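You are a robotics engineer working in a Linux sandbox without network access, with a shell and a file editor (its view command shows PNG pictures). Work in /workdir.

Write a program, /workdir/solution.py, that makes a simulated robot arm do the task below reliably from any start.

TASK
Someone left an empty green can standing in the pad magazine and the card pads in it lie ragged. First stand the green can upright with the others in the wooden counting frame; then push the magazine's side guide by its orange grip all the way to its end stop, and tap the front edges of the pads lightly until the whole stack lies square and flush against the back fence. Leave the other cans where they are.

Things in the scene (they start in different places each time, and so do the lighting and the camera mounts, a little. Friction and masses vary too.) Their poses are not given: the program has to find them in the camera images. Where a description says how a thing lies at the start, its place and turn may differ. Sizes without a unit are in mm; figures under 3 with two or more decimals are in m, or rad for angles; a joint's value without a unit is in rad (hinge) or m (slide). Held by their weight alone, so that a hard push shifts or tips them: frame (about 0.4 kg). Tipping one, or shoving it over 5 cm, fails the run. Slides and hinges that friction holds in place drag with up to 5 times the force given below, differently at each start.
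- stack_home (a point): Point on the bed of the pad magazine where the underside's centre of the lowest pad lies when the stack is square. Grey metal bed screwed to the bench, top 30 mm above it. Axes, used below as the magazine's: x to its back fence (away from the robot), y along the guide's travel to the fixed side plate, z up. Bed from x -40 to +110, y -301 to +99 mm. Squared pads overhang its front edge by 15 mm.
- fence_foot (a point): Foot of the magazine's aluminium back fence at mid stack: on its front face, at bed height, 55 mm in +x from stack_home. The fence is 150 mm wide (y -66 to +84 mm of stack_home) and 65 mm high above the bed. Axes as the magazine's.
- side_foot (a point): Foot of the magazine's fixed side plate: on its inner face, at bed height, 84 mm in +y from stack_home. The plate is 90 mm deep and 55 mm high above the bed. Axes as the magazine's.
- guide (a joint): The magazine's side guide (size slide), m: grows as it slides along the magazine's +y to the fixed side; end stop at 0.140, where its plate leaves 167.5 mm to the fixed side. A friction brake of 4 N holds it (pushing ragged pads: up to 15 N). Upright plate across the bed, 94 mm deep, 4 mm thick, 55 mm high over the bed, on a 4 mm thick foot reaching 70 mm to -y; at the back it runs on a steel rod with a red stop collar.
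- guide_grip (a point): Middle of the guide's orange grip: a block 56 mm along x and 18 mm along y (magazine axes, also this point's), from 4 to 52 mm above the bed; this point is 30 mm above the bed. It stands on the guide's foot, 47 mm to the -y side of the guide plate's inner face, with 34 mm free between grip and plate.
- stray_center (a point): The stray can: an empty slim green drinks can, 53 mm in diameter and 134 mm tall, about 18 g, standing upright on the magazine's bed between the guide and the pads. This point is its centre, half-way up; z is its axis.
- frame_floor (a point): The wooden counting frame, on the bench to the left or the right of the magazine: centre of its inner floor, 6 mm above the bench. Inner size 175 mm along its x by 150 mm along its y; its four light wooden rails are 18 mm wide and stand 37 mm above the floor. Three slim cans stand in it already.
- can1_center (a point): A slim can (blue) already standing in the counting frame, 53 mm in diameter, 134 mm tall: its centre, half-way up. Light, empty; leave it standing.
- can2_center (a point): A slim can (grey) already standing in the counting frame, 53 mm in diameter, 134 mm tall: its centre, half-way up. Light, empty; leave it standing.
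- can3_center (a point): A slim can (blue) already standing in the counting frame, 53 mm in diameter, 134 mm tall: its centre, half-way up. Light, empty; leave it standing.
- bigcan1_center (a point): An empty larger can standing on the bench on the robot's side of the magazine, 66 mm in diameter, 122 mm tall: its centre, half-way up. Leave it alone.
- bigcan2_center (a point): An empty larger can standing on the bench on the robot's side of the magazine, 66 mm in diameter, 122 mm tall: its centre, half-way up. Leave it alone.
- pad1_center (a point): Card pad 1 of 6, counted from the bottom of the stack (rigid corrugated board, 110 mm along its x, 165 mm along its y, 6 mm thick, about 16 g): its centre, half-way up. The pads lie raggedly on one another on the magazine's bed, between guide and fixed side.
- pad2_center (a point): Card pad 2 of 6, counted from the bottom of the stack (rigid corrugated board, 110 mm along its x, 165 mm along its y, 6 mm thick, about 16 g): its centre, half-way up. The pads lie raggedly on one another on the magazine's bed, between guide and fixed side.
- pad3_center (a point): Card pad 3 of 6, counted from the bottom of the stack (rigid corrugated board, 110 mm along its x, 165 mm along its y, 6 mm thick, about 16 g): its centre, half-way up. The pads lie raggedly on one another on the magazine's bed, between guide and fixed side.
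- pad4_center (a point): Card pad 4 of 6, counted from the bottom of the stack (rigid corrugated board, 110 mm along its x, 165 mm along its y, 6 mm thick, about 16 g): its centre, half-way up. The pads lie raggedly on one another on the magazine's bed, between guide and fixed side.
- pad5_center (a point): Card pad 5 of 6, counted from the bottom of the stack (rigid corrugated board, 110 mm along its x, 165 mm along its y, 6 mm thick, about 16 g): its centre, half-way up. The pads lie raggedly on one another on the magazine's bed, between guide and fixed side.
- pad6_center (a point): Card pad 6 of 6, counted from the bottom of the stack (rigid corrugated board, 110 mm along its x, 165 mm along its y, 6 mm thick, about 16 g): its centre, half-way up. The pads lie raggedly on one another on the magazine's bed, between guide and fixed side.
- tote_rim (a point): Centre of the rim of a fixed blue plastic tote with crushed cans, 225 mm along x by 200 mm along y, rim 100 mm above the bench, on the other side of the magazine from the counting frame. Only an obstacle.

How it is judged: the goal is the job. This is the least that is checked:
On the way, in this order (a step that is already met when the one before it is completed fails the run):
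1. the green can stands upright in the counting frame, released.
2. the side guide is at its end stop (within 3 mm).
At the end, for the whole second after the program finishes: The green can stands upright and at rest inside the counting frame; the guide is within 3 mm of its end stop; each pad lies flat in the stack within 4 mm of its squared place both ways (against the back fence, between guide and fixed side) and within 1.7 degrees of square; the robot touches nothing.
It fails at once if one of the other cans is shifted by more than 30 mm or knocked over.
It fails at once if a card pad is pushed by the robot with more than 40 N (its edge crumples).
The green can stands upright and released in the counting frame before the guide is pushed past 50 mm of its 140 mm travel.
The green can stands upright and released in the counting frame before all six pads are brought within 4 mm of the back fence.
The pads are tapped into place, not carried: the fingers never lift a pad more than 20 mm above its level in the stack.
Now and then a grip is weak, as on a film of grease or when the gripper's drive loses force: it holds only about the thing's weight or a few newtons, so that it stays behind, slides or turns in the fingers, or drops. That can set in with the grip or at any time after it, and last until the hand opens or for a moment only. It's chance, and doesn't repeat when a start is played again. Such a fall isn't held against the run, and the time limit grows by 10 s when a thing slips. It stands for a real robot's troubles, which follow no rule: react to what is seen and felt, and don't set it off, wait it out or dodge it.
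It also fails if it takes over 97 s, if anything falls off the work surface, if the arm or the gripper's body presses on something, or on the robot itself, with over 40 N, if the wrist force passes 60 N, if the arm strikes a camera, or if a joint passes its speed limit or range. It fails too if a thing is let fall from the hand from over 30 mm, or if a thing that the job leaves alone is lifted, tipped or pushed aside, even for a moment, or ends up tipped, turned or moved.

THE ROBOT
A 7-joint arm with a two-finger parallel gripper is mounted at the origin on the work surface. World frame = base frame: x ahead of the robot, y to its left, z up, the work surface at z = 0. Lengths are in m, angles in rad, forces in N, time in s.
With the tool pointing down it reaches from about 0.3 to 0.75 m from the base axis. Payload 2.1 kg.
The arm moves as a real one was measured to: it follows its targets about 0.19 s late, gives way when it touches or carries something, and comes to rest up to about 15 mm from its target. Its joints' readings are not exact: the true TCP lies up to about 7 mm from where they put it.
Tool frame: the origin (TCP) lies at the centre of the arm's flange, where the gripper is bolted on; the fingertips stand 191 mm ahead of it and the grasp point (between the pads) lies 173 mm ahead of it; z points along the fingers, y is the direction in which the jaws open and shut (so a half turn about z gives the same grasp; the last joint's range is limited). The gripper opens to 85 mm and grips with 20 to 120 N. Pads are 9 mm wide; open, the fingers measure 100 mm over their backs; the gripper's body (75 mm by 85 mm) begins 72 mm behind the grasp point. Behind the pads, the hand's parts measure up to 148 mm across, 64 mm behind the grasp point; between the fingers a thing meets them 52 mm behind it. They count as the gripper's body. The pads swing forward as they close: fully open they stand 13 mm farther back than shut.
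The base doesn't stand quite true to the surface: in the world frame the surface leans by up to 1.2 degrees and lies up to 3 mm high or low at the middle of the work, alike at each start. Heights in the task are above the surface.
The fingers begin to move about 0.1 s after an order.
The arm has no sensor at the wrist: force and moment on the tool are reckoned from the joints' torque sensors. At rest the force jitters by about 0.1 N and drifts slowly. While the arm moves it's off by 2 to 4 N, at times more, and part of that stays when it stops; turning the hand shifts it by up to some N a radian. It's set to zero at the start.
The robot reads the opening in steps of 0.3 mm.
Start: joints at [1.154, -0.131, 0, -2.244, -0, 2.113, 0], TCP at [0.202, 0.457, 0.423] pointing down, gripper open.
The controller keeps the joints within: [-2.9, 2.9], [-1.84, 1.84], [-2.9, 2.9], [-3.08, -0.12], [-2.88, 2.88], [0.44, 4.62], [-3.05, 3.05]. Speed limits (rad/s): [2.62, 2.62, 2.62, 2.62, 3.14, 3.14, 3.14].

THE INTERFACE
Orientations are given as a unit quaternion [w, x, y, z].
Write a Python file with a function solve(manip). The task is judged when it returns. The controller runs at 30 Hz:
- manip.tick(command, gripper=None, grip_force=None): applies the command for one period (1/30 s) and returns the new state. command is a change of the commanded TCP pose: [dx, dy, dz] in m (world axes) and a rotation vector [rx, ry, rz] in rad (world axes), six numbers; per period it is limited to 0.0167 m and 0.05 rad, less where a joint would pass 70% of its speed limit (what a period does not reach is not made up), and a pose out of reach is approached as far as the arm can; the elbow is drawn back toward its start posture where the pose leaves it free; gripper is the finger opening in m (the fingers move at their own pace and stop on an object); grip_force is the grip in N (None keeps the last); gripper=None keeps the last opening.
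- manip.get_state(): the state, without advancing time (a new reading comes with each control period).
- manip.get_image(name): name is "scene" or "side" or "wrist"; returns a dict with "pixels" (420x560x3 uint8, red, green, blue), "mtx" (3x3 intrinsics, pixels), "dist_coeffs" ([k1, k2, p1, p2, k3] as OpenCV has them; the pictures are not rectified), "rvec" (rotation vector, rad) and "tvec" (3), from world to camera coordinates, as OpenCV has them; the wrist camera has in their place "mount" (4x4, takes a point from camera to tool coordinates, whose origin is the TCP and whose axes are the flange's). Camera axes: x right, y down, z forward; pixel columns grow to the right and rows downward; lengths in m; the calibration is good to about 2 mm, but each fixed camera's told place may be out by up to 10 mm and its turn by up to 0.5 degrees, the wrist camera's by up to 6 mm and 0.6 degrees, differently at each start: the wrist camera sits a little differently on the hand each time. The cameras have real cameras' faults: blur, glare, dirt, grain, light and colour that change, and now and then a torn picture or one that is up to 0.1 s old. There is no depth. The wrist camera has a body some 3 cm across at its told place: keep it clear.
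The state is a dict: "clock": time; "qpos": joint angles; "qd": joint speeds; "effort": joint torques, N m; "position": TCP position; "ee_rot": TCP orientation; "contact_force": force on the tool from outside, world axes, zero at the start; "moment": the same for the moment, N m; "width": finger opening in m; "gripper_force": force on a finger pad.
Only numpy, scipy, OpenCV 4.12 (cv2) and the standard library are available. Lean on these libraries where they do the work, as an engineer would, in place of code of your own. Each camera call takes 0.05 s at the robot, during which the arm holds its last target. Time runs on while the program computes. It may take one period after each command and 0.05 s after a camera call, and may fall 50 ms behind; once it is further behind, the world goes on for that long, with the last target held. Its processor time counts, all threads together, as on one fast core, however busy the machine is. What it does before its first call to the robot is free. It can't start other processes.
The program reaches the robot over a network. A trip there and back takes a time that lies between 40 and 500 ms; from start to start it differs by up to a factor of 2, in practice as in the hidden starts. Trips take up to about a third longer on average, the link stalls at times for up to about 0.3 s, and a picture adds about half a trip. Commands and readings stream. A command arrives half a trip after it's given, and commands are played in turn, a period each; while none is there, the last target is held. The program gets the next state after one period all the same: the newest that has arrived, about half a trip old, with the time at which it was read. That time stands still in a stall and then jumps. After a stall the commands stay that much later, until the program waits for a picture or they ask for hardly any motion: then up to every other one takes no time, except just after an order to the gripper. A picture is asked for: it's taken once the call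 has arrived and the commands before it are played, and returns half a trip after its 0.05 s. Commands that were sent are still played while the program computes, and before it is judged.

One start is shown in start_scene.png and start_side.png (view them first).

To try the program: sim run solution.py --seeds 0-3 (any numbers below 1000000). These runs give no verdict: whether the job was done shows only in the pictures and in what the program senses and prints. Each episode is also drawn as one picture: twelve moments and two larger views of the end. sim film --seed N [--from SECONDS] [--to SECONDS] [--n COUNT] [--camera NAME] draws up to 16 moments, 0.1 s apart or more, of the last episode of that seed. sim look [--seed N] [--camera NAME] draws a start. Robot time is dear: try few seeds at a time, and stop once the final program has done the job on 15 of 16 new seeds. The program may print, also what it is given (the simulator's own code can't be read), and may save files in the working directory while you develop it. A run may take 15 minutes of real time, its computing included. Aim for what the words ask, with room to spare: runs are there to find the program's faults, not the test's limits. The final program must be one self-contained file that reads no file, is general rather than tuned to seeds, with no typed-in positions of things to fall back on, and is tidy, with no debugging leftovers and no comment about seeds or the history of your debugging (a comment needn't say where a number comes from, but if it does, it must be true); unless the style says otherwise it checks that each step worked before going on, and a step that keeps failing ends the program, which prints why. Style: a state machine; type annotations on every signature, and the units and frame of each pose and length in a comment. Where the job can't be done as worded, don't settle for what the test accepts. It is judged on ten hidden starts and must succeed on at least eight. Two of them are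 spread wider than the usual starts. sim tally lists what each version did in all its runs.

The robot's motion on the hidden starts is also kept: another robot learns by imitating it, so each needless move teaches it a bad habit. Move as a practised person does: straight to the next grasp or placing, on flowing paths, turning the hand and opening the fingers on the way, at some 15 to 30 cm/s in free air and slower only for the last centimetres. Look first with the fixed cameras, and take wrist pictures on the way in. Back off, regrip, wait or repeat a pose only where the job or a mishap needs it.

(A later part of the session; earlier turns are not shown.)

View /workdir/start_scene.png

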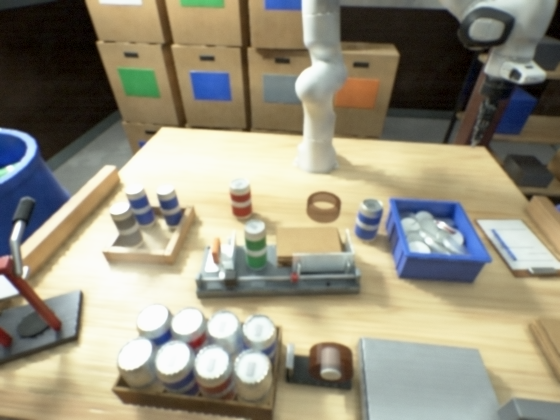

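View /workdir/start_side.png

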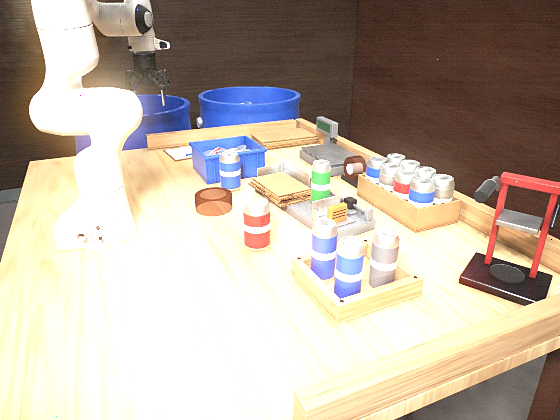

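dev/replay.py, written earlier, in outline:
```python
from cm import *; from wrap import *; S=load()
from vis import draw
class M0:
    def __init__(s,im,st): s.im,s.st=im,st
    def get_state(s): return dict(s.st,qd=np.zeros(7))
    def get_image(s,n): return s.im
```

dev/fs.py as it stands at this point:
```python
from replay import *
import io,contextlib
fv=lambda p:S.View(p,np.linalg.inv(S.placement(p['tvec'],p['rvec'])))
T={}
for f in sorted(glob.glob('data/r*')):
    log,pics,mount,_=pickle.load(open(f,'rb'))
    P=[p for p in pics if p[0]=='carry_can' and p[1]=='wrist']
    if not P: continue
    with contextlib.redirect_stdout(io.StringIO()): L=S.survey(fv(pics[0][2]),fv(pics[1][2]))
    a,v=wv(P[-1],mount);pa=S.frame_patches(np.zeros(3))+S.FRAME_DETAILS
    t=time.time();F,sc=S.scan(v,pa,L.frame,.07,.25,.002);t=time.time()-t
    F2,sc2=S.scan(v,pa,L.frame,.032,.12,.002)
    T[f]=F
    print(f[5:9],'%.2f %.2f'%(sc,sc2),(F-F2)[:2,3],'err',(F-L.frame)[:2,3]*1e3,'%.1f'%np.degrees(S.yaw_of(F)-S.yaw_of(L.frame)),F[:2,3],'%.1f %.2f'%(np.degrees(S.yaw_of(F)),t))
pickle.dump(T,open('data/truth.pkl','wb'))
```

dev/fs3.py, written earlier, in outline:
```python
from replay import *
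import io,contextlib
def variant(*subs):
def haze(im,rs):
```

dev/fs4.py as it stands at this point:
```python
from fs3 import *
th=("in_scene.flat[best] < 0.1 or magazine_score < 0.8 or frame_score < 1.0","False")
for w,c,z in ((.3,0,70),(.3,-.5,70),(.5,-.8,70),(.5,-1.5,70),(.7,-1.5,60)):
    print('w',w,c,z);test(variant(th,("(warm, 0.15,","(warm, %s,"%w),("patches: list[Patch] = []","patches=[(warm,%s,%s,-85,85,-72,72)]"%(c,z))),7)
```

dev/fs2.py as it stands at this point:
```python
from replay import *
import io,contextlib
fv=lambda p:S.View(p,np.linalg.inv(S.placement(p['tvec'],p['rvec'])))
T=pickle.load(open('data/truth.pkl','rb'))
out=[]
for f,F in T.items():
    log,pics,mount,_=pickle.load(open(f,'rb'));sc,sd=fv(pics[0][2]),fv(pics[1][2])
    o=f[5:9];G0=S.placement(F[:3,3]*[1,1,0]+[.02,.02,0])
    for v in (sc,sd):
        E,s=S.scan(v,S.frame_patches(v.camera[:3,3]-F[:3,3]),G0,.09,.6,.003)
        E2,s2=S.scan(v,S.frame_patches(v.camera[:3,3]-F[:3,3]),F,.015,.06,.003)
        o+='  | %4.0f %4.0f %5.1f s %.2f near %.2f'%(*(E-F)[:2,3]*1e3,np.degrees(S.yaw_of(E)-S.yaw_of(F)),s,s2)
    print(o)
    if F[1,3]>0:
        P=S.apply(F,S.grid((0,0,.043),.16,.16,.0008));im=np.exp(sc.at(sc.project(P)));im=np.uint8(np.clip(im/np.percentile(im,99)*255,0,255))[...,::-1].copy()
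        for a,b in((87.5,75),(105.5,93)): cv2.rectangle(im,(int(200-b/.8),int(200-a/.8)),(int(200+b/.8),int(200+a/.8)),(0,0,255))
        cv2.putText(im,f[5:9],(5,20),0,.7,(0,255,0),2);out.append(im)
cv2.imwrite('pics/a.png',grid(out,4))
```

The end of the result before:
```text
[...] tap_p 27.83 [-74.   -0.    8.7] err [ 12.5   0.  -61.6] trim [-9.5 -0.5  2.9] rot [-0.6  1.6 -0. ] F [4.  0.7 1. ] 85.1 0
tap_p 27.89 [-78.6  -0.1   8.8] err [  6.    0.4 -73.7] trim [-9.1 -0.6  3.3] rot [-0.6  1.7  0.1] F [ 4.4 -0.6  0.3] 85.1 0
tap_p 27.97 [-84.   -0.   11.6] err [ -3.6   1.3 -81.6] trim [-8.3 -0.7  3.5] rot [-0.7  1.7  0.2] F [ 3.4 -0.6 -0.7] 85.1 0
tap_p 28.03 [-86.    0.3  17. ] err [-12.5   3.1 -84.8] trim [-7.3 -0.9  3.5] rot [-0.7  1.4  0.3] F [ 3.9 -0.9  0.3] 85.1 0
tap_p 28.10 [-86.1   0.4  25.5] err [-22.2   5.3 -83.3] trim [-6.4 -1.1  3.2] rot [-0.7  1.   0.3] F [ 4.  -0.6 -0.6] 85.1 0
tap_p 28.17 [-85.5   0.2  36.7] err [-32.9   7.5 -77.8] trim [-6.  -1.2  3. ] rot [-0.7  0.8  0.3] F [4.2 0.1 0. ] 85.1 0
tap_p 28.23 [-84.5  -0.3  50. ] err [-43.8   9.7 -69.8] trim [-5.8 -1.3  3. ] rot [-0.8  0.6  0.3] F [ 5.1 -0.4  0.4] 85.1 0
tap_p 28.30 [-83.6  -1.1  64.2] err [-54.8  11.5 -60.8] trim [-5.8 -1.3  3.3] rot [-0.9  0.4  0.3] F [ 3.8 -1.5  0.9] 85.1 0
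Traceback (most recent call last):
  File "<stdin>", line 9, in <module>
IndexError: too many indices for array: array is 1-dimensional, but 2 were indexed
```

```bash
cd /workdir && python3 - <<'E'
import sys;sys.path.insert(0,'dev')
from replay import *
from scipy.signal import find_peaks
for f in sorted(glob.glob('data/r*')):
  log,pics,mount,L=pickle.load(open(f,'rb'))
  g=[l for l in log if l[0]=='probe']
  if not g: continue
  M=L['magazine'];print(f)
  P=np.array([S.within(M,s['position']+Ro.from_quat(s['ee_rot'],scalar_first=True).apply([0,0,.178])) for _,s,*r in g])*1e3
  F=np.array([s['contact_force']@M[:3,:3] for _,s,*r in g])
  print('zmin',P[:,2].min())
  for k in find_peaks(-F[:,0],prominence=4,distance=20)[0]: print(P[k].round(1),P[k-8].round(1),F[k].round(1))
log,pics,mount,L=pickle.load(open(glob.glob('data/r024*')[0],'rb'));a,v=wv(pics[-1],mount);print('cam',S.within(L['magazine'],v.camera[:3,3]),mount[:3,3])
E
sim film --seed 20 --from 26.7 --to 28.3 --n 4 --camera side
```

```text
data/r000_17291.pkl
zmin -1.5669732958044118
[-96.3   0.6  85.7] [-73.2  -4.8 116.6] [-4.7  1.7  0.5]
[-92.1  -0.3  -1.6] [-92.1   0.7   3.6] [-10.1   1.4  17.4]
[-71.   -0.3   5.1] [-70.2  -0.3   5.2] [-12.1   0.3   7.7]
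[-66.6  -0.4   7.7] [-72.4  -0.4  11. ] [-8.7  0.9 11.4]
[-67.2  -0.1   8.3] [-66.9  -0.1   8.1] [-11.3  -0.2   5.6]
[-66.8  -0.1   8.7] [-67.1  -0.    8.6] [-14.2   0.1   0.5]
[-67.7   0.1  16.3] [-67.    0.1  16. ] [-12.5   1.3   0.4]
[-66.8  -1.1  39.8] [-66.5  -1.   38. ] [-10.1  -0.6  -0.5]
[-66.1  -0.7  47.3] [-66.2  -0.7  46.2] [-11.3   0.   -0.9]
[-65.7   0.3  51. ] [-65.6   0.3  47.7] [-10.9  -0.9  -0.8]
[-64.6  -1.4  55.7] [-64.6  -1.4  52.6] [-11.6   1.2  -0.4]
cam [-0.0596 -0.0221  0.2944] [-0.0655  0.0044  0.0231]
picture: /workdir/pics/part_3_20.png
```

```bash
cd /workdir && python3 dev/fs.py | tail -5 && cat > dev/fs4.py <<'E'
from fs3 import *
for w,c,z in ((.15,0,70),(.35,0,70),(.25,-.25,70),(.35,-.5,70)):
    print('w',w,c,z);test(variant(("(warm, 0.35,","(warm, %s,"%w),("(warm, -0.5, 70","(warm, %s, %s"%(c,z))),3)
E
python3 dev/fs4.py; python3 dev/fs2.py | tail -5
```

View /workdir/pics/a.png

```text
r020 2.52 2.50 [-0.0002  0.0001] err [ -6.6958 -16.5881] -0.6 [ 0.4893 -0.4956] 4.6 0.05
r021 2.81 2.81 [0.0001 0.    ] err [-2.  8.] -1.7 [0.4131 0.3817] 0.0 0.05
r022 1.26 1.24 [ 0.0387 -0.0174] err [ 66.2967 -29.3385] 14.3 [0.444  0.2973] 0.6 0.04
r023 2.46 2.43 [0.0002 0.0021] err [6.9864 7.1547] -0.6 [0.4944 0.4065] -7.4 0.05
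r024 2.85 2.85 [-0.0001  0.    ] err [ 4.653  10.6934] -2.9 [0.4954 0.3639] 7.4 0.04
w 0.15 0 70
   r004 1 [21. 11.  0.  0. 99.]
   r017 0 [43.  5.  0.  0.  0.]
   r017 1 [40.  7.  0.  0.  0.]
   r017 2 [52.  9.  0.  3.  0.]
   r020 2 [53. 30.  0.  0. 99.]
   r021 0 [44.  5.  0.  0.  0.]
   r021 1 [44.  5.  0.  0.  0.]
   r021 2 [44.  5.  0.  0.  0.]
   r023 2 [857.   9.   5.   2.  99.]
[[13.  2.  0.  0.  0.]
 [41.  5.  5.  3.  0.]]
w 0.35 0 70
   r004 1 [23. 11.  0.  0. 99.]
   r017 1 [51.  7.  0.  0.  0.]
   r017 2 [52.  9.  0.  3.  0.]
   r020 1 [53. 30.  0.  3. 99.]
   r020 2 [53. 30.  0.  0. 99.]
   r021 1 [44.  5.  0.  0.  0.]
   r022 0 [72. 14.  0.  0. 99.]
   r022 1 [72. 14.  0.  0. 99.]
   r022 2 [70. 14.  0.  0. 99.]
   r023 2 [857.   9.   5.   2.  99.]
[[12.  2.  0.  0.  0.]
 [51.  9.  5.  3. 20.]]
w 0.25 -0.25 70
   r004 1 [23. 11.  0.  0. 99.]
   r017 1 [51.  7.  0.  0.  0.]
   r017 2 [52.  9.  0.  3.  0.]
   r020 2 [53. 30.  0.  0. 99.]
   r021 1 [44.  5.  0.  0.  0.]
   r021 2 [44.  5.  0.  0.  0.]
   r022 1 [72. 14.  0.  0. 99.]
   r022 2 [73. 26.  0.  0. 99.]
   r023 2 [857.   9.   5.   2.  99.]
[[12.  2.  0.  0.  0.]
 [44.  6.  5.  3.  0.]]
w 0.35 -0.5 70
   r004 1 [23. 11.  0.  0. 99.]
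   r017 1 [52.  9.  0.  0.  0.]
   r017 2 [52.  9.  0.  3.  0.]
   r020 2 [53. 30.  0.  0. 99.]
   r022 0 [72. 14.  0.  0. 99.]
   r022 1 [72. 14.  0.  0. 99.]
   r022 2 [70. 14.  0.  0. 99.]
   r023 2 [857.   9.   5.   2.  99.]
[[12.  2.  0.  0.  0.]
 [33.  9.  5.  3.  0.]]
r020  |   65  -19  29.8 s 0.88 near 0.90  |  -10   -8   2.3 s 2.41 near 2.40
r021  |    1   -8   3.4 s 1.66 near 1.67  |  -10  -24   3.4 s 1.89 near 1.81
r022  |  -64   28 -14.3 s 1.57 near 1.43  |   -8   29   6.3 s 1.85 near 1.65
r023  |   -7   -8   2.3 s 1.66 near 1.65  |  -14  -38   4.0 s 1.52 near 1.41
r024  |   -3   -8   1.1 s 2.29 near 2.30  |  -36  -81  14.9 s 1.85 near 1.51
```

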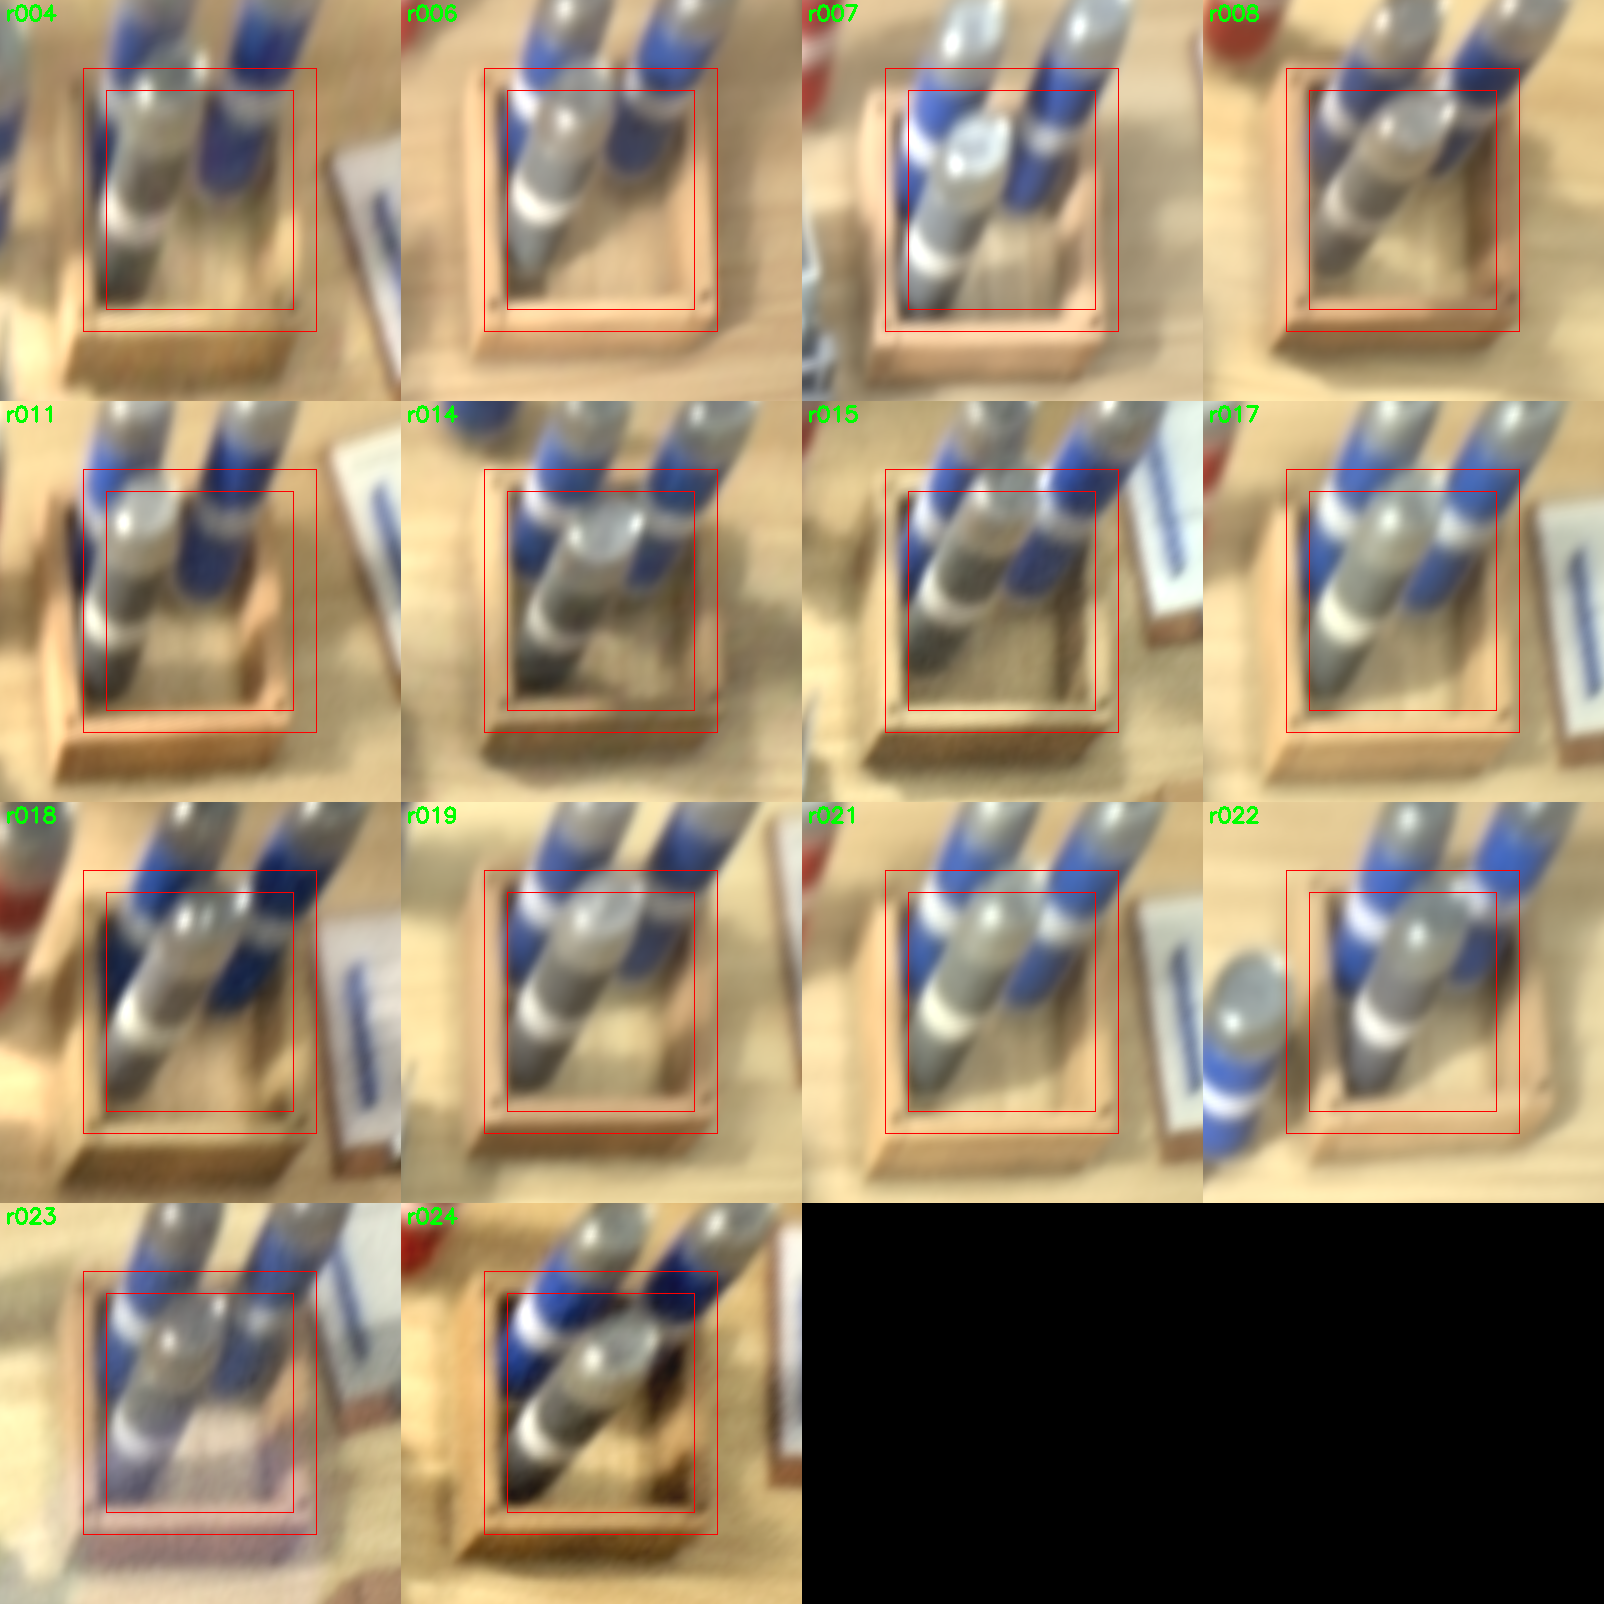

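```bash
cd /workdir && cat > dev/lr.py <<'E'
from fs3 import *
from scipy.optimize import minimize
m=variant()
T[[f for f in T if 'r022' in f][0]]=D[[f for f in T if 'r022' in f][0]][3]['frame']
sx,sy,br,wm,rd=m.step_x,m.step_y,m.bright,m.warm,m.red
def groups(s):  # s: side (y) of the eye
    Y=lambda a,b:tuple(sorted((s*a,s*b)))
    g={}
    for n,x in (('near',1),('far',-1)):
        g[n+'_in']=[(sx,1,43,x*87.5,x*87.5,-75,75)];g[n+'_mid']=[(sx,1,43,x*96.5,x*96.5,-75,75)];g[n+'_out']=[(sx,1,43,x*105.5,x*105.5,-90,90)]
    g['foot']=[(sx,1,0,105.5,105.5,-90,90)];g['face']=[(sx,1,21,105.5,105.5,-90,90)]
    g['ends']=[(sy,1,43,87,130,y,y) for y in(-93,93)];g['near_y']=[(sy,1,43,92,135,-80,80)]
    for n,y in (('eye',1),('opp',-1)):
        g[n+'_in']=[(sy,1,43,-40,87,*Y(y*75,y*75))];g[n+'_mid']=[(sy,1,43,-40,87,*Y(y*84,y*84))];g[n+'_out']=[(sy,1,43,-40,100,*Y(y*93,y*93))]
    g['sidefoot']=[(sy,1,0,-100,100,*Y(93,93))];g['wall']=[(sy,1,6,-20,80,*Y(-75,-75))]
    for n,f in(('warm',wm),('red',rd),('br',br)):
        g[n+'_near']=[(f,1,43,90,103,-90,90),(f,-1,0,112,135,-90,90)]
        g[n+'_face']=[(f,1,0,75,102,-90,90),(f,-1,0,112,135,-90,90)]
        g[n+'_eye']=[(f,1,43,-80,100,*Y(78,90)),(f,-1,0,112,135,-90,90)]
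        g[n+'_opp']=[(f,1,43,0,100,*Y(-78,-90)),(f,-1,0,112,135,-90,90)]
        g[n+'_cans']=[(f,1,70,-85,85,-72,72),(f,-1,0,112,135,-90,90)]
        g[n+'_inside']=[(f,1,43,-70,80,*Y(45,70)),(f,-1,0,112,135,-90,90)]
    return g
def maps(view,G,guess,reach=.09,turn=.6,step=.003):
    patches=sum(G.values(),[]);count=int(reach/step);bx=lambda p:np.round(np.array(p[3:])*1e-3/step).astype(int)
    B=np.array([bx(p) for p in patches]);low=B[:,[0,2]].min(0)-count-1;shape=tuple(B[:,[1,3]].max(0)+count+2-low);span=2*count+1;X=[];P=[]
    for yaw in np.arange(-turn,turn+1e-6,.06):
        t=m.nudged(guess,np.array([0,0,0,yaw]));pl={z:view.top_view(t@m.placement((*(low*step),z*1e-3)),step,shape) for z in {p[2] for p in patches}}
        su={(f,z):cv2.integral(f(pl[z])) for f,z in {(p[0],p[2]) for p in patches}};F=[]
        for ps in G.values():
            tot=0
            for p in ps:
                r0,r1,c0,c1=bx(p)-low[[0,0,1,1]]-count+[0,1,0,1];I=su[p[0],p[2]];rows=I[r1:r1+span]-I[r0:r0+span]
                tot=tot+p[1]*(rows[:,c1:c1+span]-rows[:,c0:c0+span])/((r1-r0)*(c1-c0))
            F.append(tot.ravel())
        X.append(np.array(F,np.float32).T);g=m.apply(t,m.grid((0,0,0),count*step,count*step,step)).reshape(-1,3);P.append(np.c_[g[:,:2],np.full(len(g),m.yaw_of(t))])
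    return np.concatenate(X),np.concatenate(P)
fv=lambda p:m.View(p,np.linalg.inv(m.placement(p['tvec'],p['rvec'])))
rs=np.random.default_rng(1);data=[]
for f,F in T.items():
    pics=D[f][1]
    for k in range(3):
        v=fv(haze(pics[0][2],rs) if k else pics[0][2]);G=groups(np.sign(v.camera[1,3]-F[1,3]))
        X,P=maps(v,G,m.placement((F[0,3]-.02+rs.normal(0,.01),F[1,3]-.015+rs.normal(0,.01),0)))
        d=np.linalg.norm(P[:,:2]-F[:2,3],axis=1);a=np.degrees(abs(P[:,2]-m.yaw_of(F)))
        data.append((f[5:9],X,(d<.03)&(a<5),(d>.04)|(a>9),d,a))
pickle.dump((list(G),data),open('/tmp/lr.pkl','wb'))
E
cat > dev/lr2.py <<'E'
import pickle,numpy as np
from scipy.optimize import minimize
from scipy.special import softmax,logsumexp
names,data=pickle.load(open('/tmp/lr.pkl','rb'))
w0=np.array([{'near_in':1,'near_mid':-.7,'near_out':1,'foot':1.5,'face':-1,'eye_in':1,'eye_mid':-.7,'eye_out':1,'opp_in':1,'opp_mid':-.7,'opp_out':1,'sidefoot':1.5,'wall':1}.get(n,0) for n in names],float)
def sub(d,ws):
    k=np.zeros(len(d[1]),bool)
    for w in ws:
        s=d[1]@w
        for msk,n in((d[2],60),(d[3],500)): i=np.where(msk)[0];k[i[np.argsort(-s[i])[:n]]]=1
    return d[1][k].astype(float),d[2][k]
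def fit(ds,use,lam):
    w=w0*use;ws=[w]
    for it in range(4):
        Ss=[sub(d,ws) for d in ds]
        def L(w):
            l=lam*(w@w);g=2*lam*w
            for X,p in Ss:
                s=X@w*10;l+=logsumexp(s)-logsumexp(s[p]);g=g+10*(softmax(s)@X-softmax(s[p])@X[p])
            return l,g*use
        w=minimize(L,w,jac=True,method='L-BFGS-B').x;ws.append(w)
    return w
def ev(ds,w): return [(d[0],round(float(((d[1]@w)[d[2]].max()-(d[1]@w)[d[3]].max())),2),round((d[1]@w).max(),2)) for d in ds]
if __name__=='__main__':
  sc=sorted({d[0] for d in data})
  def cv(use):
    r=[]
    for k in range(4): te=sc[k::4];r+=ev([d for d in data if d[0] in te],fit([d for d in data if d[0] not in te],use,.3))
    return r
  print('base',sorted(ev(data,w0),key=lambda r:r[1])[:8])
  use=np.ones(len(names));w=fit(data,use,.3);print(dict(zip(names,w.round(1).tolist())));print(sorted(cv(use),key=lambda r:r[1])[:8])
  use=1.*(abs(w)>=np.sort(abs(w))[-16]);w=fit(data,use,.3);print({n:x for n,x in zip(names,w.round(1).tolist()) if x});print(sorted(cv(use),key=lambda r:r[1])[:8])
E
python3 dev/lr.py && time python3 dev/lr2.py
```

```text
base [('r022', -0.24, np.float64(0.85)), ('r017', -0.21, np.float64(1.31)), ('r017', -0.21, np.float64(1.27)), ('r021', -0.21, np.float64(1.31)), ('r021', -0.21, np.float64(1.25)), ('r017', -0.2, np.float64(1.31)), ('r021', -0.16, np.float64(0.76)), ('r008', -0.13, np.float64(0.79))]
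{'near_in': 1.2, 'near_mid': -0.3, 'near_out': 2.0, 'far_in': 0.1, 'far_mid': 0.3, 'far_out': 0.5, 'foot': 0.7, 'face': -0.2, 'ends': 0.4, 'near_y': -0.6, 'eye_in': 1.1, 'eye_mid': -0.6, 'eye_out': 0.4, 'opp_in': 0.7, 'opp_mid': -0.4, 'opp_out': 0.1, 'sidefoot': 0.1, 'wall': -0.1, 'warm_near': 0.7, 'warm_face': 1.4, 'warm_eye': 0.7, 'warm_opp': -0.2, 'warm_cans': -0.4, 'warm_inside': -0.5, 'red_near': 0.4, 'red_face': 0.8, 'red_eye': 0.6, 'red_opp': 0.2, 'red_cans': -0.1, 'red_inside': -0.0, 'br_near': 1.6, 'br_face': -1.6, 'br_eye': 0.6, 'br_opp': 0.3, 'br_cans': -0.8, 'br_inside': -0.3}
[('r022', -0.21, np.float64(1.68)), ('r022', -0.12, np.float64(0.93)), ('r022', -0.12, np.float64(1.4)), ('r020', 0.15, np.float64(0.8)), ('r020', 0.16, np.float64(0.86)), ('r020', 0.25, np.float64(1.17)), ('r021', 0.28, np.float64(1.43)), ('r011', 0.29, np.float64(2.03))]
{'near_in': 1.4, 'near_out': 2.2, 'foot': 0.9, 'near_y': -0.7, 'eye_in': 1.8, 'eye_mid': 0.4, 'opp_in': 0.3, 'warm_near': 0.4, 'warm_face': 1.4, 'warm_eye': 0.3, 'red_face': 0.8, 'red_eye': 0.5, 'br_near': 2.0, 'br_face': -1.7, 'br_eye': -0.1, 'br_cans': -0.8}
[('r022', -0.05, np.float64(0.87)), ('r022', -0.03, np.float64(1.43)), ('r022', 0.02, np.float64(1.23)), ('r020', 0.14, np.float64(0.74)), ('r020', 0.15, np.float64(0.79)), ('r020', 0.22, np.float64(1.08)), ('r004', 0.31, np.float64(1.93)), ('r000', 0.33, np.float64(1.71))]

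real	1m10.200s
user	4m37.339s
sys	0m0.917s
```

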